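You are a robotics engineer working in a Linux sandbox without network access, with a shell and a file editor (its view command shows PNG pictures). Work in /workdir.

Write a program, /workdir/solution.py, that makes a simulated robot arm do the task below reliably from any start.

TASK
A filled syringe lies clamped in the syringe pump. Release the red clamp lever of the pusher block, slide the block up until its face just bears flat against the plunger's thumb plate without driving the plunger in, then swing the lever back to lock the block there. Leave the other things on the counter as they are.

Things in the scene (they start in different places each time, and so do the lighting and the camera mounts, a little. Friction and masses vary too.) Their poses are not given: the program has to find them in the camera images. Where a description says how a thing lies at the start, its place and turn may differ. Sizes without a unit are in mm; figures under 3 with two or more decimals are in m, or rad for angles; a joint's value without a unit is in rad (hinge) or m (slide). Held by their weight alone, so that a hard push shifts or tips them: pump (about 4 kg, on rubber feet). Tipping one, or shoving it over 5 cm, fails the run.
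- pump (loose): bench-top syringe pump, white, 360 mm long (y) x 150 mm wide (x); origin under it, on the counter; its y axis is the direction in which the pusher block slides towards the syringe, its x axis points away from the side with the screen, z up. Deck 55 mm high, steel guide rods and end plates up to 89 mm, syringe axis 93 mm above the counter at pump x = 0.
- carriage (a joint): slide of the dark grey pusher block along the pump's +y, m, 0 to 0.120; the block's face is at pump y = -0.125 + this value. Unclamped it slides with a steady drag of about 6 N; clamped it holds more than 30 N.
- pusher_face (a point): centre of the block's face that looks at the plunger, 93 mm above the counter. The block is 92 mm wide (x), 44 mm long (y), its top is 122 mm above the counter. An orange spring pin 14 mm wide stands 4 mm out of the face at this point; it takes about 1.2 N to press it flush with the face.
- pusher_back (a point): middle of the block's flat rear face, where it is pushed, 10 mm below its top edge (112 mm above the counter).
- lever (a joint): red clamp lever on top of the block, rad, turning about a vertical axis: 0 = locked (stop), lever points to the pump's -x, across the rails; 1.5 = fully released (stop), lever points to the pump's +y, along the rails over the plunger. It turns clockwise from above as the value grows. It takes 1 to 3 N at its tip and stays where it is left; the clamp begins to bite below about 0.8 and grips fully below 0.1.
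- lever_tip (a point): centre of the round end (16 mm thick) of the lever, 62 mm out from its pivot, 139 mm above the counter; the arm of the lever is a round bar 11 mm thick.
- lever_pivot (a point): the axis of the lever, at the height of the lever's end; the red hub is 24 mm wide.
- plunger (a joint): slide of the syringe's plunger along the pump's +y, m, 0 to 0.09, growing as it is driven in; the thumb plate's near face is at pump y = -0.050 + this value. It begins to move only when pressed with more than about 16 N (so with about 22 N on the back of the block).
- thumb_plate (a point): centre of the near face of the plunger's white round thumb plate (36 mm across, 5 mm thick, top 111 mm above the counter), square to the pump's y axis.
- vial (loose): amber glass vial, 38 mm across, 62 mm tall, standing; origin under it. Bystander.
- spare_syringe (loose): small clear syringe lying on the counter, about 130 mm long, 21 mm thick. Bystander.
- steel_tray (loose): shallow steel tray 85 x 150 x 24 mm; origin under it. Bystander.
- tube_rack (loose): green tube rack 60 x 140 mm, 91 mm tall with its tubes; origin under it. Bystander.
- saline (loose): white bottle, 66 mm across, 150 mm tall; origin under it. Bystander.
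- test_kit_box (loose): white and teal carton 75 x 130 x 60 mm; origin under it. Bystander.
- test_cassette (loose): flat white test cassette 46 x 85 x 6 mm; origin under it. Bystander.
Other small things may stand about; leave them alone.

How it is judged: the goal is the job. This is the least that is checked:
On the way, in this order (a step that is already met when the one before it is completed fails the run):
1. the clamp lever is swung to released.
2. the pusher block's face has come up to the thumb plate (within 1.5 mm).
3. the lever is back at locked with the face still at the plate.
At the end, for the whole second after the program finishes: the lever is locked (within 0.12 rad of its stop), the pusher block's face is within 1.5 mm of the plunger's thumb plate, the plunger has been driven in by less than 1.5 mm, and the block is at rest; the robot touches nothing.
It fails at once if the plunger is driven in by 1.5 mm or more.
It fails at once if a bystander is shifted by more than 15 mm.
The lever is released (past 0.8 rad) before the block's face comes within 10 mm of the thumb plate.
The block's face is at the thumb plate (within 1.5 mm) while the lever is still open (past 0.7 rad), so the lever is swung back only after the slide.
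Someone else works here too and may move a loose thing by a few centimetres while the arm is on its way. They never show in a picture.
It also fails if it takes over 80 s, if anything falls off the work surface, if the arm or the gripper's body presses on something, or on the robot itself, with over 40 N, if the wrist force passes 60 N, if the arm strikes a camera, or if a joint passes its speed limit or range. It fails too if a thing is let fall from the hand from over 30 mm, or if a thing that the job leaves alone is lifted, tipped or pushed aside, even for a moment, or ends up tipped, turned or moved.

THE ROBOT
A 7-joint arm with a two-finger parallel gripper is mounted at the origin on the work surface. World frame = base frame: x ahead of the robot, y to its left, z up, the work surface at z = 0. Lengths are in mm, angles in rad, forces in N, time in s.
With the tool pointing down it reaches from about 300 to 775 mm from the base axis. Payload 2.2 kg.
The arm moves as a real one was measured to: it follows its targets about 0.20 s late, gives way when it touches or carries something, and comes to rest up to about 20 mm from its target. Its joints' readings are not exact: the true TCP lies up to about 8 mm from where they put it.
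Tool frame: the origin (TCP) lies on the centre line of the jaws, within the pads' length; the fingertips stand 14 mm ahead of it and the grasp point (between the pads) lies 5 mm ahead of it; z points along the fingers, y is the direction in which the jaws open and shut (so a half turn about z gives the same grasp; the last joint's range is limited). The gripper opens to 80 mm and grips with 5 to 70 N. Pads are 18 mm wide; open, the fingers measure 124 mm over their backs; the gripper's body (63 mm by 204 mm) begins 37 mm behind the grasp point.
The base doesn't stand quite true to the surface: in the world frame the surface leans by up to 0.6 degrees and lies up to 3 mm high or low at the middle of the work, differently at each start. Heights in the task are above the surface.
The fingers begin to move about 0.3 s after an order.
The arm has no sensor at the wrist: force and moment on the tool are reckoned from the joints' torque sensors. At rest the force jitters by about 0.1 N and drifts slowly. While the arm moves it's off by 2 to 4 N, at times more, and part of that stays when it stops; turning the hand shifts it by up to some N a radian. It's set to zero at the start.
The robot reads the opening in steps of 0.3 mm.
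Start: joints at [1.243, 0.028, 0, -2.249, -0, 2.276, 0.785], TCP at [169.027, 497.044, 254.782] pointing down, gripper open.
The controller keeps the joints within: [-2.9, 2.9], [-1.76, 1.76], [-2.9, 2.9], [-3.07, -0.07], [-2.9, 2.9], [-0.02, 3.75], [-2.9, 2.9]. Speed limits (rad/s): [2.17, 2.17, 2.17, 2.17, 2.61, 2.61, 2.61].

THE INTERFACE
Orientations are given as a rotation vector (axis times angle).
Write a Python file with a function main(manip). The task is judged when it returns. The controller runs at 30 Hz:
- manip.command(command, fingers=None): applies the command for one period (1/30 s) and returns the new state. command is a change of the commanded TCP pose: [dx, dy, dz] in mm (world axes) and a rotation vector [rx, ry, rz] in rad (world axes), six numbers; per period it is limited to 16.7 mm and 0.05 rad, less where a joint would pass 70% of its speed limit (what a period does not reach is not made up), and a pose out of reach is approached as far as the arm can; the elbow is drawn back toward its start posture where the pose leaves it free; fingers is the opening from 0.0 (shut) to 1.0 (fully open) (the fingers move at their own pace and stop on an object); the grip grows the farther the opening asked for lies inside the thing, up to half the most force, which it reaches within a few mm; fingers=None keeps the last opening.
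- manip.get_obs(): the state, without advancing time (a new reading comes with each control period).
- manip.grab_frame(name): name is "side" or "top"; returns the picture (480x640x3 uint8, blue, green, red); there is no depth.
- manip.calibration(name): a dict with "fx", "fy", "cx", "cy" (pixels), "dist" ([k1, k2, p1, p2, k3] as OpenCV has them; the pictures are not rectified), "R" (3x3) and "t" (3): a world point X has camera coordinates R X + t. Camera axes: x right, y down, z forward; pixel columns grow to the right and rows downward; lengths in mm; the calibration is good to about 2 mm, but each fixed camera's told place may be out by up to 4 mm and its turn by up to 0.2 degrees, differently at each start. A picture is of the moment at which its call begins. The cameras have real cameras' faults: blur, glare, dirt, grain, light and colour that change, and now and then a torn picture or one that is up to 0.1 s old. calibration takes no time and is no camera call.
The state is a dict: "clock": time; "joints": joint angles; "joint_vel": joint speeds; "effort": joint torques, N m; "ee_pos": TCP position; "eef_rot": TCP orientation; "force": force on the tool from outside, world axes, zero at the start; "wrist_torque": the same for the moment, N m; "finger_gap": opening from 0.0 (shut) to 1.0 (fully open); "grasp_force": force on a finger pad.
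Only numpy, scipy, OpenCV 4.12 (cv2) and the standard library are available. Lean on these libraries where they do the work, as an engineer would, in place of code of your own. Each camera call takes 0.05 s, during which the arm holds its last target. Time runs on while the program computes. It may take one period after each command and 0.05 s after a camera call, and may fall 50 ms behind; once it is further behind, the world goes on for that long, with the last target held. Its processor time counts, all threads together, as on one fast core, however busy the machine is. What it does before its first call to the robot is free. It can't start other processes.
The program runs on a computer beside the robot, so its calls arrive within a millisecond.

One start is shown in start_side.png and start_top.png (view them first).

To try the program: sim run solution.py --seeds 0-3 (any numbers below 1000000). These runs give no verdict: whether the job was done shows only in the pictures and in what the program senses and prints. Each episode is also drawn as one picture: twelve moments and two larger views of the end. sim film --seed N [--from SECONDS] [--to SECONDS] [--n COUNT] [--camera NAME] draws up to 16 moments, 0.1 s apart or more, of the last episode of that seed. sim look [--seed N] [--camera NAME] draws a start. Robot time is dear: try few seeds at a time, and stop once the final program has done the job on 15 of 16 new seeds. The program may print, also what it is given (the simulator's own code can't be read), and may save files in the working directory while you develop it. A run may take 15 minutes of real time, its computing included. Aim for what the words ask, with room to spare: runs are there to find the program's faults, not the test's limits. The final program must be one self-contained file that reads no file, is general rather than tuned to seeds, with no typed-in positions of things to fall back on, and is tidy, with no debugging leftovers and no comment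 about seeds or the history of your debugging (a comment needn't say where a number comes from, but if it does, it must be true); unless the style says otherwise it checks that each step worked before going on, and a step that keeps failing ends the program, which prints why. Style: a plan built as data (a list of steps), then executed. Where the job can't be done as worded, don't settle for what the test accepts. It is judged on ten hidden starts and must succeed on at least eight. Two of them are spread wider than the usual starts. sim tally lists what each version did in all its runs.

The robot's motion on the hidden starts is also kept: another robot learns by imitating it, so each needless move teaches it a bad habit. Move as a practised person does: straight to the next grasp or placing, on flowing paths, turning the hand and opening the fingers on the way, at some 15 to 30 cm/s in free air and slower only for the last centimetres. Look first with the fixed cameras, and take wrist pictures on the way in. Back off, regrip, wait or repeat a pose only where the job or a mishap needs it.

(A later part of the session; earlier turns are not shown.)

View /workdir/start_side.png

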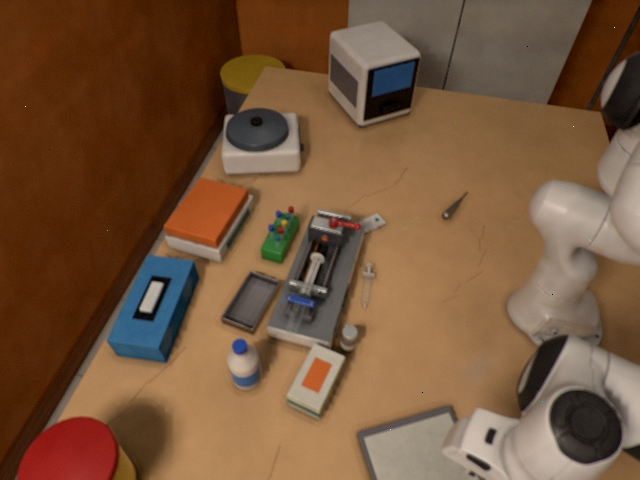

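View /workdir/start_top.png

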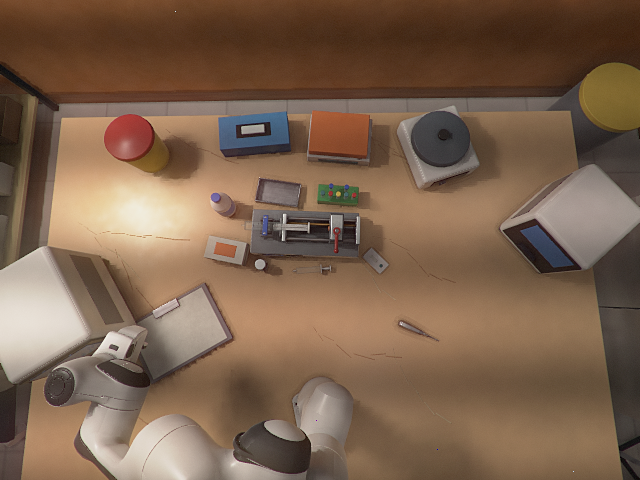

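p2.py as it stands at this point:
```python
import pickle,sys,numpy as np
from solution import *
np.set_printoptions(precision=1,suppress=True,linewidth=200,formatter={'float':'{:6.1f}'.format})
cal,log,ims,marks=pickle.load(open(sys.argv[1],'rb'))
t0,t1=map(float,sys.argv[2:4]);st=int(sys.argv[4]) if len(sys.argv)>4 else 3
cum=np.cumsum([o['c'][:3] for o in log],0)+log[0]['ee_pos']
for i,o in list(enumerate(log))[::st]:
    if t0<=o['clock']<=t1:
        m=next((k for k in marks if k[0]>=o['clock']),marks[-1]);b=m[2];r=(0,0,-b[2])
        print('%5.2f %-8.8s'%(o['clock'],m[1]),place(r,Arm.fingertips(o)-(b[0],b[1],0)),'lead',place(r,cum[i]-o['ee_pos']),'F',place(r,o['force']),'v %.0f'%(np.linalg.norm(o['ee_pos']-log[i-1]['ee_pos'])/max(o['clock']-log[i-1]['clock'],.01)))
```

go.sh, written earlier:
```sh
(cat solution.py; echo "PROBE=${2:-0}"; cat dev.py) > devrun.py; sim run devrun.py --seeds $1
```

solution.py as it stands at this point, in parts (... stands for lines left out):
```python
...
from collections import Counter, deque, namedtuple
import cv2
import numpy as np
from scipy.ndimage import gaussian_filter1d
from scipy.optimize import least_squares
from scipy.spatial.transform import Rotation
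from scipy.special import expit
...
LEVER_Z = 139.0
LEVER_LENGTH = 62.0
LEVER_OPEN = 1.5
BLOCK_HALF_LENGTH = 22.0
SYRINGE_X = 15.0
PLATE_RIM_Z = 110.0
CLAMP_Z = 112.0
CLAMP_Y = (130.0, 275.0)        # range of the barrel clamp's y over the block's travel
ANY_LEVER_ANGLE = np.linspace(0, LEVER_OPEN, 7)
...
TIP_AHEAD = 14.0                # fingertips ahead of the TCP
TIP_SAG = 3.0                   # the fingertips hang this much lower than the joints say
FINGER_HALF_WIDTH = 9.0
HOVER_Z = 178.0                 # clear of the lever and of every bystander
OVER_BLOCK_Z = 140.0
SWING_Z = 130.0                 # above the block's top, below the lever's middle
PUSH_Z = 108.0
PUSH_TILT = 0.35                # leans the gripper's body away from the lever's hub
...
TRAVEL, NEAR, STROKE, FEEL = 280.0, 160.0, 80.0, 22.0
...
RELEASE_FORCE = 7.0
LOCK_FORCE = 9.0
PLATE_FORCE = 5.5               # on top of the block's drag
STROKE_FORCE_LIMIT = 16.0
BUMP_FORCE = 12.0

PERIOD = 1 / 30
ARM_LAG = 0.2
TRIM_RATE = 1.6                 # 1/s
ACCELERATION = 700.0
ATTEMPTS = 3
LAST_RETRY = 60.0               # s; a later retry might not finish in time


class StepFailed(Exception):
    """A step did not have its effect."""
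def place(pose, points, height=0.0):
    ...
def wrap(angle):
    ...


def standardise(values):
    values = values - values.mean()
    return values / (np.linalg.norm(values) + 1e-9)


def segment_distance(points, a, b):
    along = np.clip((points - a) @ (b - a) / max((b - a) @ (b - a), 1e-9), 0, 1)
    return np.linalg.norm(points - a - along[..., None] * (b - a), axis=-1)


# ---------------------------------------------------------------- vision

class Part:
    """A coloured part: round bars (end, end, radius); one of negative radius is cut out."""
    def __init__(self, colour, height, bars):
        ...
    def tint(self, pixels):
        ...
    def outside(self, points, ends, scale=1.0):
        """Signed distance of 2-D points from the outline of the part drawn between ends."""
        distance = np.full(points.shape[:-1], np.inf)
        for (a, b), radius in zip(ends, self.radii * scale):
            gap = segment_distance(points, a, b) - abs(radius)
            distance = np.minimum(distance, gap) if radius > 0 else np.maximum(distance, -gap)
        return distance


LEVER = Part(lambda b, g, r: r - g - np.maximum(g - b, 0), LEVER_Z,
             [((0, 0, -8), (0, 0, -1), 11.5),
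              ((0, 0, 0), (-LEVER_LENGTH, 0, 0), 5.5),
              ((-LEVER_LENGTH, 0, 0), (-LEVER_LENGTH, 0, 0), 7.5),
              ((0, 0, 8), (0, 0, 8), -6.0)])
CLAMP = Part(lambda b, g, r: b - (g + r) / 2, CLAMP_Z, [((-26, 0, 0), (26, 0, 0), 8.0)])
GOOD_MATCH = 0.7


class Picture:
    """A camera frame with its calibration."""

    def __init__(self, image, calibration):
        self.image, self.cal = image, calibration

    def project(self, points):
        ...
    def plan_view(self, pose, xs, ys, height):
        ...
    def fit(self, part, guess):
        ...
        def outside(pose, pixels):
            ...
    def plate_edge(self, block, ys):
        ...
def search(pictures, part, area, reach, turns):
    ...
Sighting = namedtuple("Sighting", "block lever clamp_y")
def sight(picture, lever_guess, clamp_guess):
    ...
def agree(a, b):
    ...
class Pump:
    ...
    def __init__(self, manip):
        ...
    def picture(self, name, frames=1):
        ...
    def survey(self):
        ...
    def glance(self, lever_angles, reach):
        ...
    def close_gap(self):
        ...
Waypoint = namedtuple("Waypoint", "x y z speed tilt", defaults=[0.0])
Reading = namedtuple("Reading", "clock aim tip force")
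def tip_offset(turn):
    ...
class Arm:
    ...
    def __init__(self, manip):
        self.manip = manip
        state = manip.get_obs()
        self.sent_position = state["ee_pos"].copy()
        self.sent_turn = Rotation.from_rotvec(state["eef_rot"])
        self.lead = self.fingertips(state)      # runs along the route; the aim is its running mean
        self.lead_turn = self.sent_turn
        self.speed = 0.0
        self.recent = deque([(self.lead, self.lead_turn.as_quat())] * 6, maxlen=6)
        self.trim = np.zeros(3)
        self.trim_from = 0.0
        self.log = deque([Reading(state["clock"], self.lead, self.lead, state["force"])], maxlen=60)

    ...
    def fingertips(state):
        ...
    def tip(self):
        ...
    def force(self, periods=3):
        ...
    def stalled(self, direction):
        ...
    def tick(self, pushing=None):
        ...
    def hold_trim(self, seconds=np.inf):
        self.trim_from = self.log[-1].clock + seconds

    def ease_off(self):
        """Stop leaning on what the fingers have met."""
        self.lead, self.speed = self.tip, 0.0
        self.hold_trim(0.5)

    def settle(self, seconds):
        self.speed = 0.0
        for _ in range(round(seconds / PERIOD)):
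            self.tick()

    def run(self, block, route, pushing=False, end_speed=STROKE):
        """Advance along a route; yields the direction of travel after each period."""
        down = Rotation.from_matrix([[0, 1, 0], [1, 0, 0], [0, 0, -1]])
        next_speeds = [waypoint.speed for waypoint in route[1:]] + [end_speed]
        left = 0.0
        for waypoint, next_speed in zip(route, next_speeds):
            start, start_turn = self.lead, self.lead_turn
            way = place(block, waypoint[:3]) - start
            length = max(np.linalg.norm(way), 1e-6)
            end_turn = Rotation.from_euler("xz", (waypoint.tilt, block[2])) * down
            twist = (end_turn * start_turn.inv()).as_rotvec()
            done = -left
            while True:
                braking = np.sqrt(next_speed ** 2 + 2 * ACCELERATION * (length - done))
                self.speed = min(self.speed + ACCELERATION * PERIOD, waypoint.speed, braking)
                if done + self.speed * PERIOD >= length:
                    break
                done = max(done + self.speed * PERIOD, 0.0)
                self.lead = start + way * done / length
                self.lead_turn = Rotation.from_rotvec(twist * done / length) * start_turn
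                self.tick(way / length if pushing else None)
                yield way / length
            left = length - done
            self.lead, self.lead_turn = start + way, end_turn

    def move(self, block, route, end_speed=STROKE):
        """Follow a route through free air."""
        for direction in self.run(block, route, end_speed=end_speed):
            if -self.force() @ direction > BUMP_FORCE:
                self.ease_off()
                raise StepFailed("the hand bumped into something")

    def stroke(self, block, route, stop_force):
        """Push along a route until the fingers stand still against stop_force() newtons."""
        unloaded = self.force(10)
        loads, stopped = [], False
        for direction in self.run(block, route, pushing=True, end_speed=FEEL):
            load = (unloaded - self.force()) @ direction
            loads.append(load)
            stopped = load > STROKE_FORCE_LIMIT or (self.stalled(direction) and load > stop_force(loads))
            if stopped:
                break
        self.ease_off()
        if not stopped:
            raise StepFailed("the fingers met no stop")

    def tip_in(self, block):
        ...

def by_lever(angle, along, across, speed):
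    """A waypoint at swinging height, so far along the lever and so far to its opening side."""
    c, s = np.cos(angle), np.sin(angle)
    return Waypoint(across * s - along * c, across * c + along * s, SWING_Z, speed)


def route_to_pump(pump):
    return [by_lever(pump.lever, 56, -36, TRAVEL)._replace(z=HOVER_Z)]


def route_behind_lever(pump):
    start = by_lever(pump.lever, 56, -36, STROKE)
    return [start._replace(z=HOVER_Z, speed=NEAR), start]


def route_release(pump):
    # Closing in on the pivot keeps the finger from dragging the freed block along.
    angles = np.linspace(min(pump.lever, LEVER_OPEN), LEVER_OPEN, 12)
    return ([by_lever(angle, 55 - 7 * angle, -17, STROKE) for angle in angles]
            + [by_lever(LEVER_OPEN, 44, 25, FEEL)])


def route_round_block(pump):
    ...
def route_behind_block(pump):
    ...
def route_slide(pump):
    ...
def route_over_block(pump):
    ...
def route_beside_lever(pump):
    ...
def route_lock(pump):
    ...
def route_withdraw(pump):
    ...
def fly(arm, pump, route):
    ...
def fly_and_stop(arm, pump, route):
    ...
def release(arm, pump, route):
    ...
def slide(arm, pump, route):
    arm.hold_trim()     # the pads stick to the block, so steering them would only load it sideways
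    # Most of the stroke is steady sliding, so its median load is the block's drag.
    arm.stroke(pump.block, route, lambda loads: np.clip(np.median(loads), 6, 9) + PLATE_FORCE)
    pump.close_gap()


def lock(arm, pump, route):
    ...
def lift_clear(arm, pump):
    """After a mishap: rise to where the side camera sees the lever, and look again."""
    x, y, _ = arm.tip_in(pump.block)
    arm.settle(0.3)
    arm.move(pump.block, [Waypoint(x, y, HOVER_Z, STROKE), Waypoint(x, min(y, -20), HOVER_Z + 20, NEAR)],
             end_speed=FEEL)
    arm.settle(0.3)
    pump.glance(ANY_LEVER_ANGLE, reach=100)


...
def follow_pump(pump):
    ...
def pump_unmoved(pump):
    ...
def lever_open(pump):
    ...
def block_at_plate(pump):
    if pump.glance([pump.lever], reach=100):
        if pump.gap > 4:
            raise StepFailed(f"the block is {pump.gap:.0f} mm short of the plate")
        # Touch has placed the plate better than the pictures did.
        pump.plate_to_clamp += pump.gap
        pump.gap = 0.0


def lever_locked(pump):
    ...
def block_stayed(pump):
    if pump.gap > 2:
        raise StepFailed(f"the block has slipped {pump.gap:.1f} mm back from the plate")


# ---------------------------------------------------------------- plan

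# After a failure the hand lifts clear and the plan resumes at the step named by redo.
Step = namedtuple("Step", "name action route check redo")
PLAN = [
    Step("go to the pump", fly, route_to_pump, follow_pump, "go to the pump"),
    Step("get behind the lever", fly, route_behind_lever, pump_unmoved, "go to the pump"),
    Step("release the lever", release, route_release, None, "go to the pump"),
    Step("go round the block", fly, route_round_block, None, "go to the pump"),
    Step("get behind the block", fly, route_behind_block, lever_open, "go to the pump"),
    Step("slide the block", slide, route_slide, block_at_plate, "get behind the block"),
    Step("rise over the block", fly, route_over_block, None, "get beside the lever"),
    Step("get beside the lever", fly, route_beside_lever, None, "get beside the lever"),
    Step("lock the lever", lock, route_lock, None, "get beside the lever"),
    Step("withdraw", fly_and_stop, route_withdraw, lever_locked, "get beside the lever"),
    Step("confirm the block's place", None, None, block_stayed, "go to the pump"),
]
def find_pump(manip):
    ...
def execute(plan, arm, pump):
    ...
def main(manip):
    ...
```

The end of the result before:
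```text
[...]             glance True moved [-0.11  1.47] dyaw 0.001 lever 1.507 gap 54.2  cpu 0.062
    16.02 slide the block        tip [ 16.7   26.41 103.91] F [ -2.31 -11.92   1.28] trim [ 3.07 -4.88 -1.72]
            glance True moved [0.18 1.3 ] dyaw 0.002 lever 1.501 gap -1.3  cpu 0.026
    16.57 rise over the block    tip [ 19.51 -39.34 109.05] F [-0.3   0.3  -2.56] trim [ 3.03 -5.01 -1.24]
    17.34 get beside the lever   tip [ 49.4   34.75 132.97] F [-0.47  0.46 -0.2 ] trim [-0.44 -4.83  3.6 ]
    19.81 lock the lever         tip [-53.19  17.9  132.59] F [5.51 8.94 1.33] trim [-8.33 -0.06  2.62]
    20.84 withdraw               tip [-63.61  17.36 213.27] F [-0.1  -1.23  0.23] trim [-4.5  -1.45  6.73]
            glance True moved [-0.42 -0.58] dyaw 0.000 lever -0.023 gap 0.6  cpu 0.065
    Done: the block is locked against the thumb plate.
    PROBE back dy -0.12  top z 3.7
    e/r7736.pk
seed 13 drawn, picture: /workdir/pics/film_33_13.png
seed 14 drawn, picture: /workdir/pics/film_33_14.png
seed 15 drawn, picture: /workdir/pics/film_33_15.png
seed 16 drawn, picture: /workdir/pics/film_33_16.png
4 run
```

```bash
cd /workdir; python3 p2.py e/r7736.pk 3.9 5.6 | cut -c1-110; for f in r26561 r1911; do python3 p2.py e/$f.pk 0 32 1 | awk -F'F \\[' '{split($2,a,/[ \]]+/); k=(a[1]=="")?1:0; n=sqrt(a[1+k]^2+a[2+k]^2+a[3+k]^2); if(n>14.5) print}'; echo; done
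```

```text
 3.98 get behi [ -55.0  -38.6  159.1] lead [   9.7   -6.7  -17.9] F [  -0.0    0.2   -0.0] v 87
 4.08 get behi [ -54.2  -37.9  150.6] lead [   8.8   -7.2  -17.0] F [   0.4   -0.3   -1.6] v 86
 4.22 release  [ -53.7  -38.7  139.1] lead [   8.5   -4.7  -11.5] F [  -0.1   -0.6    0.0] v 68
 4.33 release  [ -53.6  -38.6  133.4] lead [   8.5    1.8   -8.1] F [   0.4   -0.4   -0.2] v 52
 4.42 release  [ -52.7  -36.3  129.2] lead [   7.5    7.5   -3.6] F [  -0.1   -1.1    1.5] v 50
 4.53 release  [ -50.8  -31.1  127.1] lead [   5.0   10.3   -1.3] F [   0.2   -1.9   -1.4] v 66
 4.62 release  [ -48.3  -24.0  125.9] lead [   1.7   11.1    0.2] F [  -0.4   -2.3    0.0] v 79
 4.72 release  [ -46.4  -16.0  124.1] lead [  -0.3   11.2    2.5] F [   1.2   -1.1    0.4] v 83
 4.83 release  [ -45.7  -10.3  122.8] lead [  -0.1   13.6    4.6] F [  -1.3   -5.3    2.4] v 47
 4.92 release  [ -45.8   -6.7  123.0] lead [   2.1   18.0    5.3] F [  -1.7   -5.8   -0.6] v 39
 5.03 release  [ -45.1   -1.5  123.0] lead [   4.5   20.4    6.1] F [   0.8   -5.6   -1.4] v 60
 5.12 release  [ -43.3    5.4  123.2] lead [   6.8   20.4    6.8] F [  -0.6   -4.6   -0.6] v 77
 5.22 release  [ -42.7    9.4  123.3] lead [  11.3   22.3    7.6] F [  -6.6   -8.8    2.3] v 27
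 5.33 release  [ -42.5   10.9  123.3] lead [  17.2   25.8    8.4] F [  -8.1  -12.0    3.8] v 9
 5.42 go round [ -42.3   11.7  123.4] lead [  14.7   17.9    6.9] F [ -10.2  -12.9    5.0] v 11
 5.53 go round [ -42.4   12.1  123.3] lead [   4.8    5.5    5.7] F [  -8.8   -8.1    4.9] v 5
 3.94 go to th [ -40.6   -6.7  143.8] lead [   8.8   -3.4  -18.5] F [ -10.2   -1.9   14.3] v 13
 3.98 go to th [ -40.5   -6.7  143.8] lead [   8.7   -3.4  -19.2] F [ -10.4   -2.2   14.2] v 2
 4.01 go to th [ -40.5   -6.7  143.8] lead [   8.7   -3.4  -19.5] F [ -10.9   -1.7   14.0] v 1
 4.04 go to th [ -40.5   -6.7  143.8] lead [   8.7   -3.4  -19.8] F [ -10.8   -1.4   14.2] v 1
 4.08 go to th [ -40.5   -6.7  143.8] lead [   8.6   -3.4  -20.1] F [ -10.5   -1.5   14.3] v 1
 4.11 go to th [ -40.5   -6.7  143.8] lead [   8.6   -3.4  -20.5] F [ -10.6   -1.5   14.6] v 1
 4.14 go to th [ -40.5   -6.7  143.8] lead [   8.6   -3.4  -20.6] F [ -10.7   -1.6   14.6] v 1
 4.17 go to th [ -40.5   -6.7  143.8] lead [   8.5   -3.4  -20.6] F [ -10.9   -1.8   14.8] v 0
 4.21 go to th [ -40.5   -6.7  143.8] lead [   8.5   -3.4  -20.1] F [ -10.7   -1.6   15.0] v 0
 4.24 go to th [ -40.5   -6.7  143.8] lead [   8.4   -3.4  -19.2] F [ -10.8   -1.4   15.1] v 0
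 4.28 go to th [ -40.5   -6.7  143.8] lead [   8.2   -3.4  -17.9] F [ -10.6   -1.5   15.1] v 0
 4.31 go to th [ -40.5   -6.7  143.8] lead [   8.1   -3.3  -16.1] F [ -10.7   -1.3   15.2] v 0
 4.34 go to th [ -40.5   -6.7  143.8] lead [   7.9   -3.3  -14.0] F [ -10.6   -1.0   15.3] v 0
 4.38 go to th [ -40.5   -6.8  143.7] lead [   7.7   -3.3  -11.7] F [ -10.6   -1.0   15.4] v 1
 4.41 go to th [ -40.5   -6.8  143.8] lead [   7.5   -3.2   -9.3] F [ -10.7   -0.9   15.4] v 1
 4.44 go to th [ -40.4   -6.8  143.8] lead [   7.3   -3.2   -7.1] F [ -11.0   -1.0   14.2] v 2
 4.47 go to th [ -40.4   -6.8  143.9] lead [   7.1   -3.1   -4.8] F [  -9.4    0.1   11.4] v 3
21.44 rise ove [   8.7  -35.6  108.4] lead [   6.8   15.6   -0.4] F [  -6.6  -12.8    1.9] v 1

 4.20 go to th [ -40.4  -11.8  139.7] lead [   8.6   -4.5  -11.8] F [  -8.4   -2.0   21.4] v 38
 4.23 go to th [ -40.1  -11.7  139.7] lead [   8.1   -4.5  -13.2] F [  -7.6   -1.4   16.6] v 11
 4.40 go to th [ -39.7  -11.9  139.7] lead [   7.3   -3.6  -15.3] F [  -4.7   -2.2   13.7] v 2
 4.43 go to th [ -39.7  -11.9  139.6] lead [   7.1   -3.4  -15.4] F [  -5.0   -1.9   14.6] v 2
 4.47 go to th [ -39.7  -11.9  139.6] lead [   7.0   -3.3  -15.3] F [  -5.4   -1.9   16.2] v 2
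 4.50 go to th [ -39.7  -11.9  139.5] lead [   6.9   -3.2  -14.8] F [  -5.9   -2.0   17.0] v 2
 4.53 go to th [ -39.7  -11.9  139.5] lead [   6.8   -3.0  -13.8] F [  -6.1   -1.4   18.2] v 2
 4.57 go to th [ -39.7  -11.9  139.4] lead [   6.8   -2.9  -12.4] F [  -6.0   -2.0   18.5] v 1
 4.60 go to th [ -39.7  -11.9  139.4] lead [   6.7   -2.7  -10.6] F [  -6.2   -2.0   17.9] v 1
 4.63 go to th [ -39.6  -11.9  139.5] lead [   6.5   -2.6   -8.6] F [  -6.0   -1.6   17.5] v 3
 4.67 go to th [ -39.6  -12.0  139.6] lead [   6.5   -2.4   -6.4] F [  -5.6   -1.6   15.7] v 2
 4.70 go to th [ -39.6  -12.0  139.7] lead [   6.3   -2.2   -4.1] F [  -4.8   -1.5   14.3] v 3
22.30 slide th [   8.2   -0.6  108.6] lead [   8.0   24.9   -0.4] F [  -4.9  -13.2    3.5] v 1
22.33 slide th [   8.2   -0.6  108.5] lead [   8.0   25.6   -0.4] F [  -4.9  -14.0    4.4] v 1
22.37 slide th [   8.2   -0.6  108.5] lead [   8.0   26.3   -0.4] F [  -4.8  -14.7    4.8] v 1
22.40 slide th [   8.2   -0.6  108.5] lead [   8.0   27.0   -0.4] F [  -5.2  -14.9    5.0] v 1
22.48 rise ove [   8.1  -30.0  108.5] lead [   7.0   22.1   -0.2] F [  -5.5  -15.1    6.0] v 1
22.52 rise ove [   8.1  -30.0  108.5] lead [   6.1   16.9    0.1] F [  -5.5  -15.3    5.9] v 1
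22.55 rise ove [   8.1  -30.0  108.5] lead [   5.4   11.4    0.5] F [  -5.4  -15.1    5.8] v 1
22.58 rise ove [   8.1  -30.1  108.4] lead [   4.9    5.4    1.0] F [  -4.6  -13.8    5.9] v 2
```

```bash
cd /workdir; python3 - <<'E'
s=open('solution.py').read()
def rep(a,b):
    global s
    assert s.count(a)==1,a
    s=s.replace(a,b)
i=s.index("    def tick(");j=s.index("    def settle(")
s=s[:i]+'''    def off_path(self):
        """From the fingertips to the nearest point of the path they were recently aimed along."""
        aims = np.array([reading.aim for reading in self.log])
        offsets = nearest_on_segment(self.tip, aims[:-1], aims[1:]) - self.tip
        return offsets[np.argmin(np.linalg.norm(offsets, axis=1))]

    def tick(self):
        """Send one period's command. Only sideways errors are corrected, so pushes stay soft."""
        self.recent.append((self.lead, self.lead_turn.as_quat()))
        points, turns = zip(*self.recent)
        aim, turn = np.mean(points, axis=0), Rotation.from_quat(turns).mean()
        self.error += 0.5 * (limit(self.off_path(), 6.0) - self.error)
        if self.trimming:
            self.trim = limit(self.trim + TRIM_RATE * PERIOD * self.error, 20.0)
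        target = aim + self.trim + STEERING * self.error - tip_offset(turn)
        shift = limit(target - self.sent_position, 15.0)
        twist = limit((turn * self.sent_turn.inv()).as_rotvec(), 0.04)
        state = self.manip.command(np.r_[shift, twist], 0.0)
        self.sent_position = self.sent_position + shift
        self.sent_turn = Rotation.from_rotvec(twist) * self.sent_turn
        self.log.append(Reading(state["clock"], aim, self.fingertips(state), state["force"]))

    def ease_off(self):
        """Stop leaning on what the fingers have met."""
        self.lead, self.speed, self.trimming = self.tip, 0.0, True

'''+s[j:]
rep('''        self.trim = np.zeros(3)
        self.trim_from = 0.0
        self.log = deque([Reading(state["clock"], self.lead, self.lead, state["force"])], maxlen=60)
''','''        self.error, self.trim, self.trimming = np.zeros(3), np.zeros(3), True
        self.log = deque([Reading(state["clock"], self.lead, self.lead, state["force"])] * 50, maxlen=50)
''')
rep('''def segment_distance(points, a, b):
    along = np.clip((points - a) @ (b - a) / max((b - a) @ (b - a), 1e-9), 0, 1)
    return np.linalg.norm(points - a - along[..., None] * (b - a), axis=-1)
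''','''def limit(vector, length):
    return vector * min(1.0, length / (np.linalg.norm(vector) + 1e-9))


def nearest_on_segment(points, a, b):
    along = np.sum((points - a) * (b - a), -1) / (np.sum((b - a) ** 2, -1) + 1e-9)
    return a + np.clip(along, 0, 1)[..., None] * (b - a)
''')
rep("gap = segment_distance(points, a, b) - abs(radius)","gap = np.linalg.norm(points - nearest_on_segment(points, a, b), axis=-1) - abs(radius)")
rep("ARM_LAG = 0.2\nTRIM_RATE = 1.6                 # 1/s\n","STEERING = 1.0                  # gain on the distance from the path\nTRIM_RATE = 2.0                 # gain on its integral, 1/s\n")
rep("def run(self, block, route, pushing=False, end_speed=STROKE):","def run(self, block, route, end_speed):")
rep("self.tick(way / length if pushing else None)","self.tick()")
rep("self.run(block, route, end_speed=end_speed)","self.run(block, route, end_speed)")
rep("self.run(block, route, pushing=True, end_speed=FEEL)","self.run(block, route, FEEL)")
rep("    arm.hold_trim()     # the pads stick to the block, so steering them would only load it sideways","    arm.trimming = False    # the pads stick to the block: trim would only load it sideways")
rep('''def route_to_pump(pump):
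    return [by_lever(pump.lever, 56, -36, TRAVEL)._replace(z=HOVER_Z)]


def route_behind_lever(pump):
    start = by_lever(pump.lever, 56, -36, STROKE)
    return [start._replace(z=HOVER_Z, speed=NEAR), start]
''','''def behind_lever(pump, z, speed):
    return by_lever(pump.lever, 59, -36, speed)._replace(z=z)


def route_to_pump(pump):
    return [behind_lever(pump, HOVER_Z, TRAVEL)]


def route_near_lever(pump):
    return [behind_lever(pump, HOVER_Z, NEAR), behind_lever(pump, LEVER_Z + 12, STROKE)]


def route_behind_lever(pump):
    return [behind_lever(pump, SWING_Z, STROKE)]
''')
rep("55 - 7 * angle, -17","59 - 8 * angle, -17")
rep("by_lever(LEVER_OPEN, 44, 25, FEEL)","by_lever(LEVER_OPEN, 46, 25, FEEL)")
rep('''    Step("get behind the lever", fly, route_behind_lever, pump_unmoved, "go to the pump"),
''','''    Step("close in on the lever", fly, route_near_lever, pump_unmoved, "go to the pump"),
    Step("get behind the lever", fly, route_behind_lever, None, "go to the pump"),
''')
rep('''    x, y, _ = arm.tip_in(pump.block)
    arm.settle(0.3)
    arm.move(pump.block, [Waypoint(x, y, HOVER_Z, STROKE), Waypoint(x, min(y, -20), HOVER_Z + 20, NEAR)],
             end_speed=FEEL)
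    arm.settle(0.3)
''','''    arm.ease_off()
    x, y, _ = arm.tip_in(pump.block)
    fly_and_stop(arm, pump, [Waypoint(x, y, HOVER_Z, NEAR), Waypoint(x, min(y, -20), HOVER_Z + 10, NEAR)])
''')
rep('''    if pump.glance([pump.lever], reach=100):
        if pump.gap > 4:
            raise StepFailed(f"the block is {pump.gap:.0f} mm short of the plate")
        # Touch has placed the plate better than the pictures did.
        pump.plate_to_clamp += pump.gap
        pump.gap = 0.0
''','''    if pump.glance([pump.lever], reach=100) and pump.gap > SEEN_GAP:
        raise StepFailed(f"the block is {pump.gap:.0f} mm short of the plate")
''')
rep("if pump.gap > 2:","if pump.gap > SEEN_GAP:")
rep("GOOD_MATCH = 0.7\n","GOOD_MATCH = 0.7\nSEEN_GAP = 3.5                  # the least gap at the plate that the camera can be sure of\n")
open('solution.py','w').write(s)
E
cat > p5.py <<'E'
import pickle,sys,numpy as np
from solution import *
# clearance of the finger from the block's corner and height range during the swings
for f in sys.argv[1:]:
    cal,log,ims,marks=pickle.load(open(f,'rb'));out=f
    for i,m in enumerate(marks):
        if m[1] in('release the lever','lock the lever'):
            b=m[2];P=np.array([place((0,0,-b[2]),Arm.fingertips(o)-(b[0],b[1],0)) for o in log if marks[i-1][0]+.45<o['clock']<=m[0]])
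            c=np.hypot(np.maximum(-P[:,0]-43,0),np.maximum(P[:,1]-31,0))
            out+='  %s z %.1f..%.1f clear %.1f'%(m[1][:4],P[:,2].min(),P[:,2].max(),c.min())
    print(out)
E
bash go.sh 14-16 0; python3 p5.py e/r7736.pk e/r7722.pk e/r34244.pk;python3 p2.py e/r7736.pk 0 16 | cut -c1-110
```

```text
seed 14: ran (16.98 s)
  peaks (forces smoothed over 0.04 s; joint_speed as a share of its limit): {'wrist_N': 13.04, 'joint_speed': 0.4}
  printed:
    survey [604.78 -99.86   0.26] [-2.14  2.59 -0.  ] lever 0.004 gap 76.0
     3.23 go to the pump         tip [-81.04  29.26 184.72] F [ 0.75  2.   -0.8 ] trim [ 4.8   3.12 -2.52]
            glance True moved [ 0.15 -0.06] dyaw 0.000 lever 0.002 gap 76.0  cpu 0.058
     3.62 close in on the lever  tip [-60.28 -27.21 171.02] F [ 0.21  0.92 -0.31] trim [ 6.12  3.81 -2.12]
            glance True moved [0.1  0.25] dyaw 0.000 lever 0.003 gap 75.7  cpu 0.108
     3.90 get behind the lever   tip [-59.8  -30.19 155.13] F [0.1  2.27 0.84] trim [ 6.66  1.62 -1.51]
     5.97 release the lever      tip [-23.05  47.05 131.69] F [-6.96  0.25  3.35] trim [ 1.77 -2.97  0.11]
     6.67 go round the block     tip [-46.57  11.83 133.01] F [ 0.21  2.78 -0.86] trim [ 1.18 -3.55  0.12]
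     7.43 get behind the block   tip [ -7.35 -49.66 118.13] F [-0.95  1.32 -1.79] trim [ 4.75 -1.95 -0.31]
            glance True moved [-0.78  1.15] dyaw -0.003 lever 1.514 gap 74.6  cpu 0.078
    10.28 slide the block        tip [ 18.56  39.38 104.94] F [  1.69 -11.74  -1.98] trim [ 4.75 -1.95 -0.31]
            glance True moved [0.44 3.34] dyaw 0.003 lever 1.499 gap -3.3  cpu 0.031
    10.73 rise over the block    tip [ 19.31 -41.24 109.87] F [-0.92  1.09 -2.38] trim [ 3.2  -1.79  2.57]
    11.50 get beside the lever   tip [ 45.73  35.23 130.8 ] F [ 0.74  1.36 -0.54] trim [-1.55 -2.24  3.79]
    14.50 lock the lever         tip [-56.45   8.21 130.2 ] F [-1.47 10.06 -2.21] trim [3.22 1.26 3.79]
    15.63 withdraw               tip [-59.96  15.9  210.9 ] F [-0.72 -0.05 -0.33] trim [-0.74 -0.6   3.78]
            glance True moved [ 0.24 -1.53] dyaw 0.002 lever -0.004 gap -1.9  cpu 0.086
    Done: the block is locked against the thumb plate.
    e/r34244.pk
seed 15: ran (16.05 s)
  peaks (forces smoothed over 0.04 s; joint_speed as a share of its limit): {'wrist_N': 16.32, 'joint_speed': 0.42}
  printed:
    survey [487.57 -88.02  -0.31] [ 2.31 -2.27 -0.01] lever 0.001 gap 62.0
     2.87 go to the pump         tip [-108.22   15.21  186.84] F [-1.04 -0.73  2.61] trim [ 1.69  0.75 -0.39]
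            glance True moved [0.07 0.04] dyaw 0.000 lever 0.024 gap 61.9  cpu 0.056
     3.25 close in on the lever  tip [-67.75 -27.4  174.43] F [-1.08 -0.11  1.61] trim [ 3.44  1.52 -0.88]
            glance True moved [ 0.09 -0.23] dyaw 0.001 lever 0.039 gap 62.2  cpu 0.080
     3.53 get behind the lever   tip [-64.51 -29.17 159.57] F [-1.37 -0.66  3.31] trim [ 4.5  -0.01 -0.1 ]
     5.70 release the lever      tip [-15.31  44.36 129.81] F [-8.28 -2.86  4.88] trim [ 6.24  1.59 -1.35]
     6.43 go round the block     tip [-37.22  24.03 133.92] F [-1.52  2.27  1.2 ] trim [ 6.69  2.36 -0.13]
     7.17 get behind the block   tip [-10.65 -48.96 130.59] F [-1.07 -1.59  3.23] trim [4.1  3.99 0.75]
            glance True moved [-0.48  1.1 ] dyaw -0.003 lever 1.520 gap 61.0  cpu 0.113
     9.28 slide the block        tip [ 13.67  27.46 110.51] F [ -5.42 -13.54   8.77] trim [4.1  3.99 0.75]
            glance True moved [ 1.32 -0.05] dyaw 0.011 lever 1.529 gap 0.0  cpu 0.030
     9.77 rise over the block    tip [ 15.09 -36.62 112.42] F [-2.73 -0.96  1.45] trim [ 5.23  3.71 -0.88]
    10.53 get beside the lever   tip [ 41.58  36.73 139.67] F [-1.78  0.41  2.68] trim [ 5.56  1.26 -0.25]
    13.63 lock the lever         tip [-54.03  14.56 129.83] F [-2.43  8.44  1.86] trim [ 0.49 10.65  2.74]
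    14.70 withdraw               tip [-58.47  18.75 210.36] F [-1.42 -0.44  2.25] trim [-0.34  3.12  3.57]
            glance True moved [-0.28  1.21] dyaw -0.002 lever 0.021 gap -1.2  cpu 0.104
    Done: the block is locked against the thumb plate.
    e/r7722.pk
seed 16: ran (16.55 s)
  peaks (forces smoothed over 0.04 s; joint_speed as a share of its limit): {'wrist_N': 13.29, 'joint_speed': 0.43}
  printed:
    survey [ 510.81 -199.56   -0.1 ] [-3.96  2.56 -0.  ] lever 0.000 gap 55.5
     3.33 go to the pump         tip [-93.31  27.11 186.48] F [-0.29  0.33 -0.18] trim [ 3.91  1.66 -1.85]
            glance True moved [ 0.3  -0.26] dyaw -0.002 lever -0.025 gap 56.0  cpu 0.080
     3.72 close in on the lever  tip [-64.09 -25.95 172.76] F [ 0.77 -1.4   0.31] trim [ 5.    2.14 -2.69]
            glance True moved [ 0.03 -0.14] dyaw 0.002 lever -0.015 gap 56.2  cpu 0.131
     4.00 get behind the lever   tip [-60.89 -28.28 157.59] F [-0.16  0.21  0.67] trim [ 5.43  0.45 -1.73]
     6.03 release the lever      tip [-20.93  47.31 131.81] F [-7.    1.95  3.43] trim [ 2.73 -5.35  0.1 ]
     6.73 go round the block     tip [-41.98  12.63 132.79] F [ 0.75  0.12 -0.22] trim [ 1.63 -4.86 -0.39]
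     7.47 get behind the block   tip [ -8.38 -50.42 120.99] F [ 0.18  0.93 -0.78] trim [ 4.49 -3.51 -0.92]
            glance True moved [-0.35  1.52] dyaw 0.000 lever 1.510 gap 54.9  cpu 0.080
    10.25 slide the block        tip [ 18.52  27.32 105.73] F [ -0.24 -12.09  -0.83] trim [ 4.49 -3.51 -0.92]
            glance True moved [0.38 1.3 ] dyaw 0.004 lever 1.504 gap -1.4  cpu 0.035
    10.80 rise over the block    tip [ 20.77 -39.38 112.46] F [-0.48  0.66 -2.07] trim [ 3.24 -3.07  1.24]
    11.57 get beside the lever   tip [ 45.22  34.62 131.18] F [ 0.31 -0.13 -0.7 ] trim [-0.36 -2.29  2.46]
    14.17 lock the lever         tip [-53.91  18.13 129.18] F [ 1.75  9.31 -0.22] trim [-2.26  0.91  3.32]
    15.20 withdraw               tip [-59.81  17.93 210.42] F [-0.28  0.06  0.1 ] trim [-1.88 -0.7   3.08]
            glance True moved [-0.52 -0.63] dyaw -0.002 lever -0.022 gap -0.6  cpu 0.070
    Done: the block is locked against the thumb plate.
    e/r7736.pk
seed 14 drawn, picture: /workdir/pics/film_36_14.png
seed 15 drawn, picture: /workdir/pics/film_36_15.png
seed 16 drawn, picture: /workdir/pics/film_36_16.png
3 run
e/r7736.pk  rele z 126.0..132.5 clear 2.4  lock z 127.6..132.0 clear 0.0
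e/r7722.pk  rele z 129.6..131.0 clear 0.0  lock z 124.8..131.9 clear 0.0
e/r34244.pk  rele z 125.9..132.6 clear 0.5  lock z 126.8..131.6 clear 2.5
 0.33 go to th [-412.9  654.7  234.6] lead [   0.1   -0.1   -0.0] F [   0.4    0.2    0.1] v 67953
 0.43 go to th [-412.9  654.7  234.6] lead [   1.2   -2.3   -0.2] F [   0.5    0.0    0.1] v 0
 0.53 go to th [-412.9  654.5  234.4] lead [   4.9   -9.3   -0.5] F [   0.0    0.2    0.3] v 6
 0.63 go to th [-412.0  652.8  232.8] lead [  11.1  -21.1    0.6] F [  -1.6    1.1    1.3] v 37
 0.73 go to th [-408.2  647.1  229.7] lead [  17.1  -35.3    4.4] F [  -1.2    0.6    1.6] v 96
 0.83 go to th [-400.1  635.4  227.1] lead [  20.0  -48.3    8.2] F [  -0.1    0.4    0.4] v 169
 0.93 go to th [-388.3  617.6  226.4] lead [  19.0  -56.5    7.9] F [  -1.6    0.8    0.7] v 235
 1.03 go to th [-374.8  594.9  227.4] lead [  15.8  -59.8    4.1] F [   0.2   -0.7   -1.1] v 277
 1.13 go to th [-361.7  569.1  228.0] lead [  13.4  -59.7   -0.6] F [  -1.5    1.5    0.8] v 294
 1.23 go to th [-350.0  541.9  226.8] lead [  13.4  -57.8   -3.4] F [   0.1   -0.2    1.4] v 297
 1.33 go to th [-339.0  514.7  223.7] lead [  16.2  -54.8   -2.9] F [  -0.4   -1.5    0.7] v 296
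 1.43 go to th [-327.4  487.9  220.1] lead [  19.1  -52.1   -0.3] F [  -3.0   -0.1    0.2] v 293
 1.53 go to th [-314.4  462.0  217.6] lead [  20.0  -50.5    1.4] F [  -0.1   -0.9    0.4] v 291
 1.63 go to th [-300.5  436.8  216.3] lead [  18.7  -50.2    0.7] F [  -1.1   -2.6    1.1] v 288
 1.73 go to th [-286.7  411.8  215.4] lead [  16.6  -50.4   -1.3] F [   0.5   -0.6   -0.3] v 286
 1.83 go to th [-274.0  386.2  213.8] lead [  16.0  -49.9   -2.8] F [  -1.6   -1.7    0.2] v 286
 1.93 go to th [-262.5  360.2  211.5] lead [  17.8  -48.5   -2.9] F [  -0.8    0.3   -0.4] v 285
 2.03 go to th [-251.2  334.5  209.1] lead [  20.8  -46.7   -2.4] F [  -0.4    0.2    0.2] v 282
 2.13 go to th [-239.5  309.4  207.2] lead [  23.4  -45.6   -2.6] F [  -1.0   -0.5    0.4] v 277
 2.23 go to th [-227.0  285.1  205.9] lead [  24.8  -45.5   -3.9] F [  -0.2   -0.8    0.4] v 272
 2.33 go to th [-215.6  261.3  203.8] lead [  26.8  -46.1   -4.3] F [  -0.6   -1.2    1.6] v 262
 2.43 go to th [-205.6  238.0  201.8] lead [  31.3  -46.5   -4.4] F [  -1.7   -1.1   -0.7] v 255
 2.53 go to th [-194.9  215.2  200.5] lead [  35.4  -47.3   -5.5] F [  -0.5   -1.0   -1.4] v 254
 2.63 go to th [-182.5  192.7  199.8] lead [  36.8  -49.0   -7.8] F [  -0.2   -1.1   -1.0] v 262
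 2.73 go to th [-169.1  169.2  198.5] lead [  36.5  -50.0  -10.2] F [   0.4   -2.3   -0.7] v 276
 2.83 go to th [-156.0  145.0  196.1] lead [  36.2  -50.7  -10.9] F [  -0.8   -0.9   -0.0] v 272
 2.93 go to th [-143.6  121.4  193.1] lead [  36.8  -51.8   -9.8] F [  -0.0    0.6    2.1] v 268
 3.03 go to th [-131.4   97.9  190.3] lead [  37.8  -52.8   -8.5] F [   0.0    0.2    0.3] v 268
 3.13 go to th [-118.9   74.3  188.5] lead [  38.4  -53.8   -8.5] F [  -1.9    0.9    0.5] v 269
 3.23 go to th [-106.1   50.6  187.4] lead [  37.5  -52.9   -9.9] F [  -0.4   -0.0   -1.2] v 270
 3.33 go to th [ -93.3   27.1  186.5] lead [  33.8  -47.3  -11.9] F [  -1.2    0.2   -0.1] v 266
 3.48 close in [ -77.4   -5.3  183.3] lead [  23.2  -25.3  -12.4] F [   1.0   -2.0    0.3] v 207
 3.58 close in [ -70.4  -18.2  179.4] lead [  18.6  -15.3  -13.4] F [  -0.4    0.3    0.5] v 129
 3.68 close in [ -65.2  -24.9  174.6] lead [  13.0   -9.2  -13.4] F [  -0.5   -1.9    0.2] v 84
 3.83 get behi [ -61.9  -27.3  165.9] lead [   8.5   -8.0   -8.9] F [  -0.4   -1.8   -0.2] v 59
 3.93 get behi [ -61.5  -27.7  161.1] lead [   9.9  -12.5  -17.5] F [   0.0   -1.0    0.3] v 45
 4.03 release  [ -60.6  -28.9  155.4] lead [   9.3  -12.4  -20.6] F [  -0.1    0.1    0.8] v 70
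 4.13 release  [ -60.5  -31.8  147.2] lead [   9.5   -6.7  -17.8] F [  -0.1   -1.1   -0.7] v 92
 4.23 release  [ -60.9  -33.5  138.5] lead [  10.6    2.9  -10.3] F [   0.7    0.2    0.6] v 84
 4.33 release  [ -60.5  -31.4  131.9] lead [  10.3   10.4   -4.9] F [   1.0   -1.0    0.8] v 68
 4.43 release  [ -58.3  -24.8  128.5] lead [   6.8   13.5   -0.5] F [  -0.2   -0.8   -0.8] v 86
 4.53 release  [ -55.1  -15.6  127.3] lead [   1.0   12.4    2.8] F [   1.4   -2.0   -1.2] v 101
 4.63 release  [ -53.5   -8.0  126.1] lead [  -2.7   12.6    5.6] F [  -3.0   -4.7    3.0] v 62
 4.73 release  [ -53.5   -3.5  126.2] lead [  -1.5   15.9    6.5] F [   1.7   -3.8   -1.5] v 44
 4.83 release  [ -53.0    1.8  126.5] lead [   0.5   18.2    6.8] F [   1.5   -4.4   -2.4] v 59
 4.93 release  [ -51.9    8.6  127.0] lead [   3.0   18.7    6.9] F [  -0.1   -4.4   -1.0] v 73
 5.03 release  [ -50.0   16.3  127.6] lead [   6.5   17.6    6.5] F [   1.1   -3.4   -2.3] v 81
 5.13 release  [ -47.7   24.3  128.1] lead [  11.3   14.6    5.8] F [   0.1   -4.1   -0.7] v 83
 5.23 release  [ -45.1   32.0  128.5] lead [  17.8    9.7    5.4] F [  -1.1   -2.6    1.0] v 80
 5.33 release  [ -41.0   38.6  129.8] lead [  21.8    3.5    3.7] F [  -2.2   -2.0   -1.2] v 79
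 5.43 release  [ -35.5   43.3  131.8] lead [  21.1   -2.3    0.1] F [  -1.2   -1.7    0.2] v 71
 5.53 release  [ -30.0   45.7  132.5] lead [  18.0   -5.7   -2.4] F [  -3.2   -0.3    0.3] v 56
 5.63 release  [ -25.6   46.8  132.3] lead [  15.6   -7.0   -3.0] F [  -4.2    1.3    2.2] v 41
 5.73 release  [ -22.1   47.3  132.0] lead [  14.1   -7.4   -2.9] F [  -2.2    0.7    1.8] v 32
 5.83 release  [ -21.0   47.2  131.7] lead [  14.9   -7.1   -2.7] F [  -7.1    0.9    3.9] v 4
 5.93 release  [ -21.0   47.3  131.8] lead [  17.1   -7.2   -3.2] F [  -6.1    1.8    2.6] v 1
 6.03 release  [ -20.9   47.3  131.8] lead [  19.3   -7.5   -3.5] F [  -7.0    2.3    3.6] v 1
 6.13 go round [ -20.9   47.3  131.8] lead [  10.8   -7.8   -2.6] F [  -8.4    2.1    4.7] v 0
 6.23 go round [ -21.1   47.2  131.6] lead [  -2.8   -9.2    1.2] F [  -7.8    3.0    6.7] v 2
 6.33 go round [ -21.9   46.6  131.6] lead [ -12.7  -12.7    5.7] F [   0.0   -0.1    1.1] v 20
 6.43 go round [ -25.4   42.2  130.9] lead [ -17.0  -16.9    8.4] F [   1.3   -0.0   -0.4] v 73
 6.53 go round [ -31.6   35.3  130.9] lead [ -12.6  -22.5    8.0] F [   1.0    1.4   -1.6] v 103
 6.63 go round [ -37.3   25.1  132.0] lead [  -8.0  -26.1    6.2] F [   1.5    0.6   -1.8] v 124
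 6.73 go round [ -42.0   12.6  132.8] lead [  -3.1  -32.2    9.8] F [   0.3   -0.3   -0.1] v 146
 6.83 get behi [ -47.8   -2.3  133.7] lead [   9.6  -31.4   11.6] F [  -0.5   -0.3   -2.2] v 175
 6.93 get behi [ -50.5  -18.8  138.9] lead [  26.5  -25.8    3.5] F [  -1.8   -0.8   -0.2] v 180
 7.03 get behi [ -46.3  -33.0  145.7] lead [  34.8  -19.5  -10.3] F [  -2.4   -1.0   -0.3] v 162
 7.13 get behi [ -36.3  -43.1  148.5] lead [  31.4  -12.6  -20.4] F [   0.1   -1.5    0.1] v 143
 7.23 get behi [ -25.5  -49.0  144.3] lead [  25.6   -6.5  -23.3] F [   0.6   -1.5    0.8] v 131
 7.33 get behi [ -17.1  -51.1  134.7] lead [  22.2   -4.4  -19.3] F [  -0.4    0.4   -0.4] v 133
 7.43 get behi [ -10.4  -50.7  124.0] lead [  21.9   -8.4   -8.4] F [   1.5    0.3    0.7] v 122
 7.58 slide th [  -0.7  -52.9  114.7] lead [  20.4   -7.7   -1.5] F [  -0.4   -0.5   -0.1] v 78
 7.68 slide th [   5.5  -55.1  113.3] lead [  16.9    1.1   -3.0] F [  -1.1   -0.4   -1.8] v 64
 7.78 slide th [  11.0  -54.7  112.3] lead [   9.8   10.1   -4.4] F [   1.0   -0.6   -1.5] v 54
 7.88 slide th [  13.9  -49.5  109.9] lead [   6.2   12.9   -3.7] F [   1.0   -0.4   -1.2] v 75
 7.98 slide th [  15.8  -41.5  107.6] lead [   4.4   13.3   -1.1] F [   0.4   -1.9   -0.5] v 88
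 8.08 slide th [  17.5  -32.9  106.3] lead [   1.0   12.9    1.7] F [  -0.2    1.0   -1.2] v 87
 8.18 slide th [  18.1  -29.3  105.8] lead [  -0.9   17.3    3.2] F [  -2.7   -6.0   -0.2] v 11
 8.28 slide th [  17.9  -28.4  105.9] lead [  -1.0   24.5    3.3] F [  -0.8   -5.5    0.6] v 14
 8.38 slide th [  18.0  -24.8  105.9] lead [  -1.0   28.9    3.2] F [  -1.6   -7.8   -0.2] v 47
 8.48 slide th [  18.1  -18.2  105.9] lead [  -1.2   30.2    3.3] F [  -1.7   -7.7   -0.4] v 73
 8.58 slide th [  18.2  -10.1  105.8] lead [  -1.5   28.0    3.4] F [  -3.0   -6.0   -0.4] v 83
 8.68 slide th [  18.2   -2.3  105.8] lead [  -1.6   23.2    3.5] F [  -1.7   -6.4   -0.3] v 74
 8.78 slide th [  18.3    3.8  105.8] lead [  -1.8   19.3    3.5] F [   0.2   -5.3   -1.0] v 53
 8.88 slide th [  18.3    7.8  105.8] lead [  -1.8   17.5    3.5] F [   0.9   -5.4   -0.2] v 34
 8.98 slide th [  18.3   10.4  105.7] lead [  -1.9   17.0    3.6] F [   0.0   -5.8   -0.6] v 24
 9.08 slide th [  18.3   12.6  105.7] lead [  -1.9   17.1    3.6] F [   1.3   -6.0   -1.3] v 22
 9.18 slide th [  18.4   14.8  105.7] lead [  -2.0   17.0    3.6] F [  -0.1   -6.2    0.4] v 23
 9.28 slide th [  18.4   17.2  105.7] lead [  -2.1   16.9    3.6] F [   1.3   -6.4    0.1] v 23
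 9.38 slide th [  18.4   19.6  105.7] lead [  -2.1   16.7    3.7] F [   0.1   -6.0   -0.7] v 24
 9.48 slide th [  18.5   22.0  105.7] lead [  -2.2   16.5    3.7] F [  -0.7   -6.7   -0.4] v 24
 9.58 slide th [  18.5   24.1  105.7] lead [  -2.3   16.6    3.7] F [  -0.8   -7.0   -0.1] v 19
 9.68 slide th [  18.5   25.7  105.7] lead [  -2.3   17.2    3.7] F [  -1.1   -7.3    0.3] v 14
 9.78 slide th [  18.6   26.9  105.7] lead [  -2.3   18.2    3.7] F [  -0.7   -8.7    0.3] v 9
 9.88 slide th [  18.5   27.0  105.7] lead [  -2.3   20.3    3.7] F [  -0.6   -9.5    1.1] v 1
 9.98 slide th [  18.5   27.1  105.7] lead [  -2.2   22.4    3.7] F [   0.0  -10.4    0.6] v 1
10.08 slide th [  18.5   27.2  105.7] lead [  -2.2   24.5    3.7] F [  -0.4  -10.6    0.3] v 1
10.18 slide th [  18.5   27.3  105.7] lead [  -2.2   26.6    3.6] F [  -0.1  -11.7   -0.4] v 2
10.33 rise ove [  18.0  -28.9  105.7] lead [  -1.7   22.9    3.5] F [  -0.1  -12.9   -1.0] v 1
10.43 rise ove [  18.0  -29.2  105.8] lead [  -0.5    5.9    4.1] F [   1.0   -9.0   -1.7] v 6
10.53 rise ove [  17.8  -30.1  105.9] lead [   3.3   -8.3    7.6] F [   1.5   -0.7   -2.3] v 11
10.63 rise ove [  17.4  -31.4  106.7] lead [   6.1  -12.5   12.7] F [   0.6    0.6   -0.4] v 23
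10.73 rise ove [  18.5  -35.3  109.6] lead [  10.9  -10.4   17.9] F [   0.1    1.0   -3.3] v 64
10.83 get besi [  22.3  -41.4  114.2] lead [  13.4   -3.1   23.6] F [  -1.5   -0.1   -1.9] v 91
10.93 get besi [  27.3  -45.9  120.9] lead [  11.1    9.0   23.6] F [  -0.2   -0.2   -2.3] v 98
11.03 get besi [  32.2  -44.3  129.6] lead [   7.3   22.5   14.8] F [   1.0   -1.2   -1.1] v 115
11.13 get besi [  37.8  -34.0  137.3] lead [   4.6   24.4    6.9] F [   1.7   -1.4   -0.2] v 162
11.23 get besi [  43.0  -18.6  140.9] lead [   0.8   26.2    0.9] F [   1.2   -0.5    0.3] v 175
11.33 get besi [  46.3   -1.8  140.8] lead [  -4.4   23.6   -3.1] F [   1.0    0.4   -0.0] v 179
11.43 get besi [  47.1   15.1  137.2] lead [  -6.3   16.6   -1.5] F [   0.6   -0.4   -0.4] v 176
11.53 get besi [  45.8   30.3  132.5] lead [  -4.1    9.0    3.8] F [   0.3    0.8    0.2] v 153
11.63 lock the [  44.4   41.7  129.5] lead [  -2.3    4.8    7.0] F [  -0.7   -0.7   -1.5] v 102
11.73 lock the [  44.1   48.8  129.3] lead [  -7.0    0.6    6.4] F [   0.5   -0.0   -1.1] v 60
11.83 lock the [  43.2   52.8  129.8] lead [ -15.6   -6.1    5.1] F [   1.5   -1.9    0.2] v 35
11.93 lock the [  38.9   53.2  129.3] lead [ -19.5   -9.0    5.2] F [   1.5    1.8   -1.7] v 57
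12.03 lock the [  31.8   50.6  128.1] lead [ -19.3   -5.5    7.1] F [  -0.6   -0.1    0.4] v 83
12.13 lock the [  24.1   48.3  127.6] lead [ -19.4   -0.2    8.8] F [   0.2   -0.7   -1.9] v 78
12.23 lock the [  17.8   48.3  128.3] lead [ -21.0    1.7    8.7] F [   2.1   -3.1   -1.1] v 52
12.33 lock the [  12.6   48.9  129.4] lead [ -23.6    0.6    7.1] F [   2.9   -2.3   -1.8] v 58
12.43 lock the [   6.4   49.3  130.4] lead [ -25.0   -1.5    5.2] F [   4.6   -0.8    0.1] v 65
12.53 lock the [  -0.6   49.8  131.1] lead [ -25.4   -4.3    3.4] F [   3.2    0.5    0.1] v 73
12.63 lock the [  -8.1   49.7  131.5] lead [ -25.0   -8.0    2.2] F [   1.5   -0.9    0.0] v 75
12.73 lock the [ -15.4   48.3  131.6] lead [ -24.0  -11.4    1.6] F [   5.1   -1.4    1.0] v 77
12.83 lock the [ -22.6   45.8  131.3] lead [ -22.6  -14.3    1.6] F [   4.8    0.3    1.0] v 76
12.93 lock the [ -29.1   42.2  131.0] lead [ -21.0  -17.1    2.0] F [   6.6    0.6    0.6] v 72
13.03 lock the [ -33.4   36.7  131.2] lead [ -20.9  -17.1    1.5] F [   6.1    1.0   -0.5] v 74
13.13 lock the [ -37.4   30.8  131.5] lead [ -20.2  -14.0    0.8] F [   8.3    1.5   -0.1] v 69
13.23 lock the [ -39.5   25.8  131.9] lead [ -20.3  -10.2   -0.1] F [  10.1    0.3   -0.2] v 47
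13.33 lock the [ -41.4   23.4  132.0] lead [ -19.8   -9.5   -0.6] F [   6.9    2.6    0.5] v 26
13.43 lock the [ -45.2   23.3  131.6] lead [ -16.7  -11.5   -0.7] F [   4.9    3.4    1.0] v 47
13.53 lock the [ -50.8   23.3  129.8] lead [  -8.6  -15.4    1.7] F [   2.5    2.2    0.8] v 57
13.63 lock the [ -53.5   21.9  129.1] lead [  -2.4  -18.1    3.9] F [   3.5    2.6   -0.4] v 23
13.73 lock the [ -53.9   19.1  129.1] lead [  -0.9  -17.9    4.3] F [   1.6    2.1   -0.7] v 31
13.83 lock the [ -54.0   18.3  129.1] lead [  -0.8  -19.2    4.5] F [   1.7    7.6   -1.2] v 1
13.93 lock the [ -54.0   18.3  129.1] lead [  -0.4  -21.6    4.7] F [   1.8    7.7   -0.7] v 0
14.03 lock the [ -53.9   18.3  129.2] lead [  -0.0  -23.9    4.8] F [   2.1    7.4   -0.4] v 1
14.13 lock the [ -53.9   18.2  129.2] lead [   0.3  -26.1    4.9] F [   1.5    9.2   -0.4] v 1
14.23 withdraw [ -53.9   18.1  129.2] lead [   0.3  -18.0    5.1] F [   1.6   10.8   -0.5] v 1
14.33 withdraw [ -53.9   18.3  129.2] lead [  -0.5   -2.0    7.0] F [   0.9    7.3   -0.8] v 6
14.43 withdraw [ -53.7   19.2  129.3] lead [  -1.4    5.5   13.3] F [  -1.2    0.3   -1.6] v 12
14.53 withdraw [ -52.9   20.8  130.9] lead [  -2.6    4.4   23.4] F [  -0.5    0.1   -1.6] v 33
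14.63 withdraw [ -52.8   22.8  136.0] lead [  -6.6    1.8   33.4] F [  -1.6   -0.3   -1.0] v 68
14.73 withdraw [ -53.8   23.6  146.0] lead [  -8.0    0.6   38.6] F [   0.4   -2.0   -0.4] v 118
14.83 withdraw [ -55.4   24.0  160.3] lead [  -6.8   -3.5   39.6] F [  -0.2   -0.7   -1.1] v 155
14.93 withdraw [ -57.3   24.3  176.8] lead [  -4.2   -8.9   34.6] F [  -0.1   -0.1   -0.5] v 170
15.03 withdraw [ -58.8   23.3  193.1] lead [  -1.5  -12.6   22.3] F [   0.0   -1.4    1.0] v 158
15.13 withdraw [ -59.5   20.4  205.7] lead [   0.6  -13.1    9.1] F [  -1.2    0.3    0.1] v 112
```

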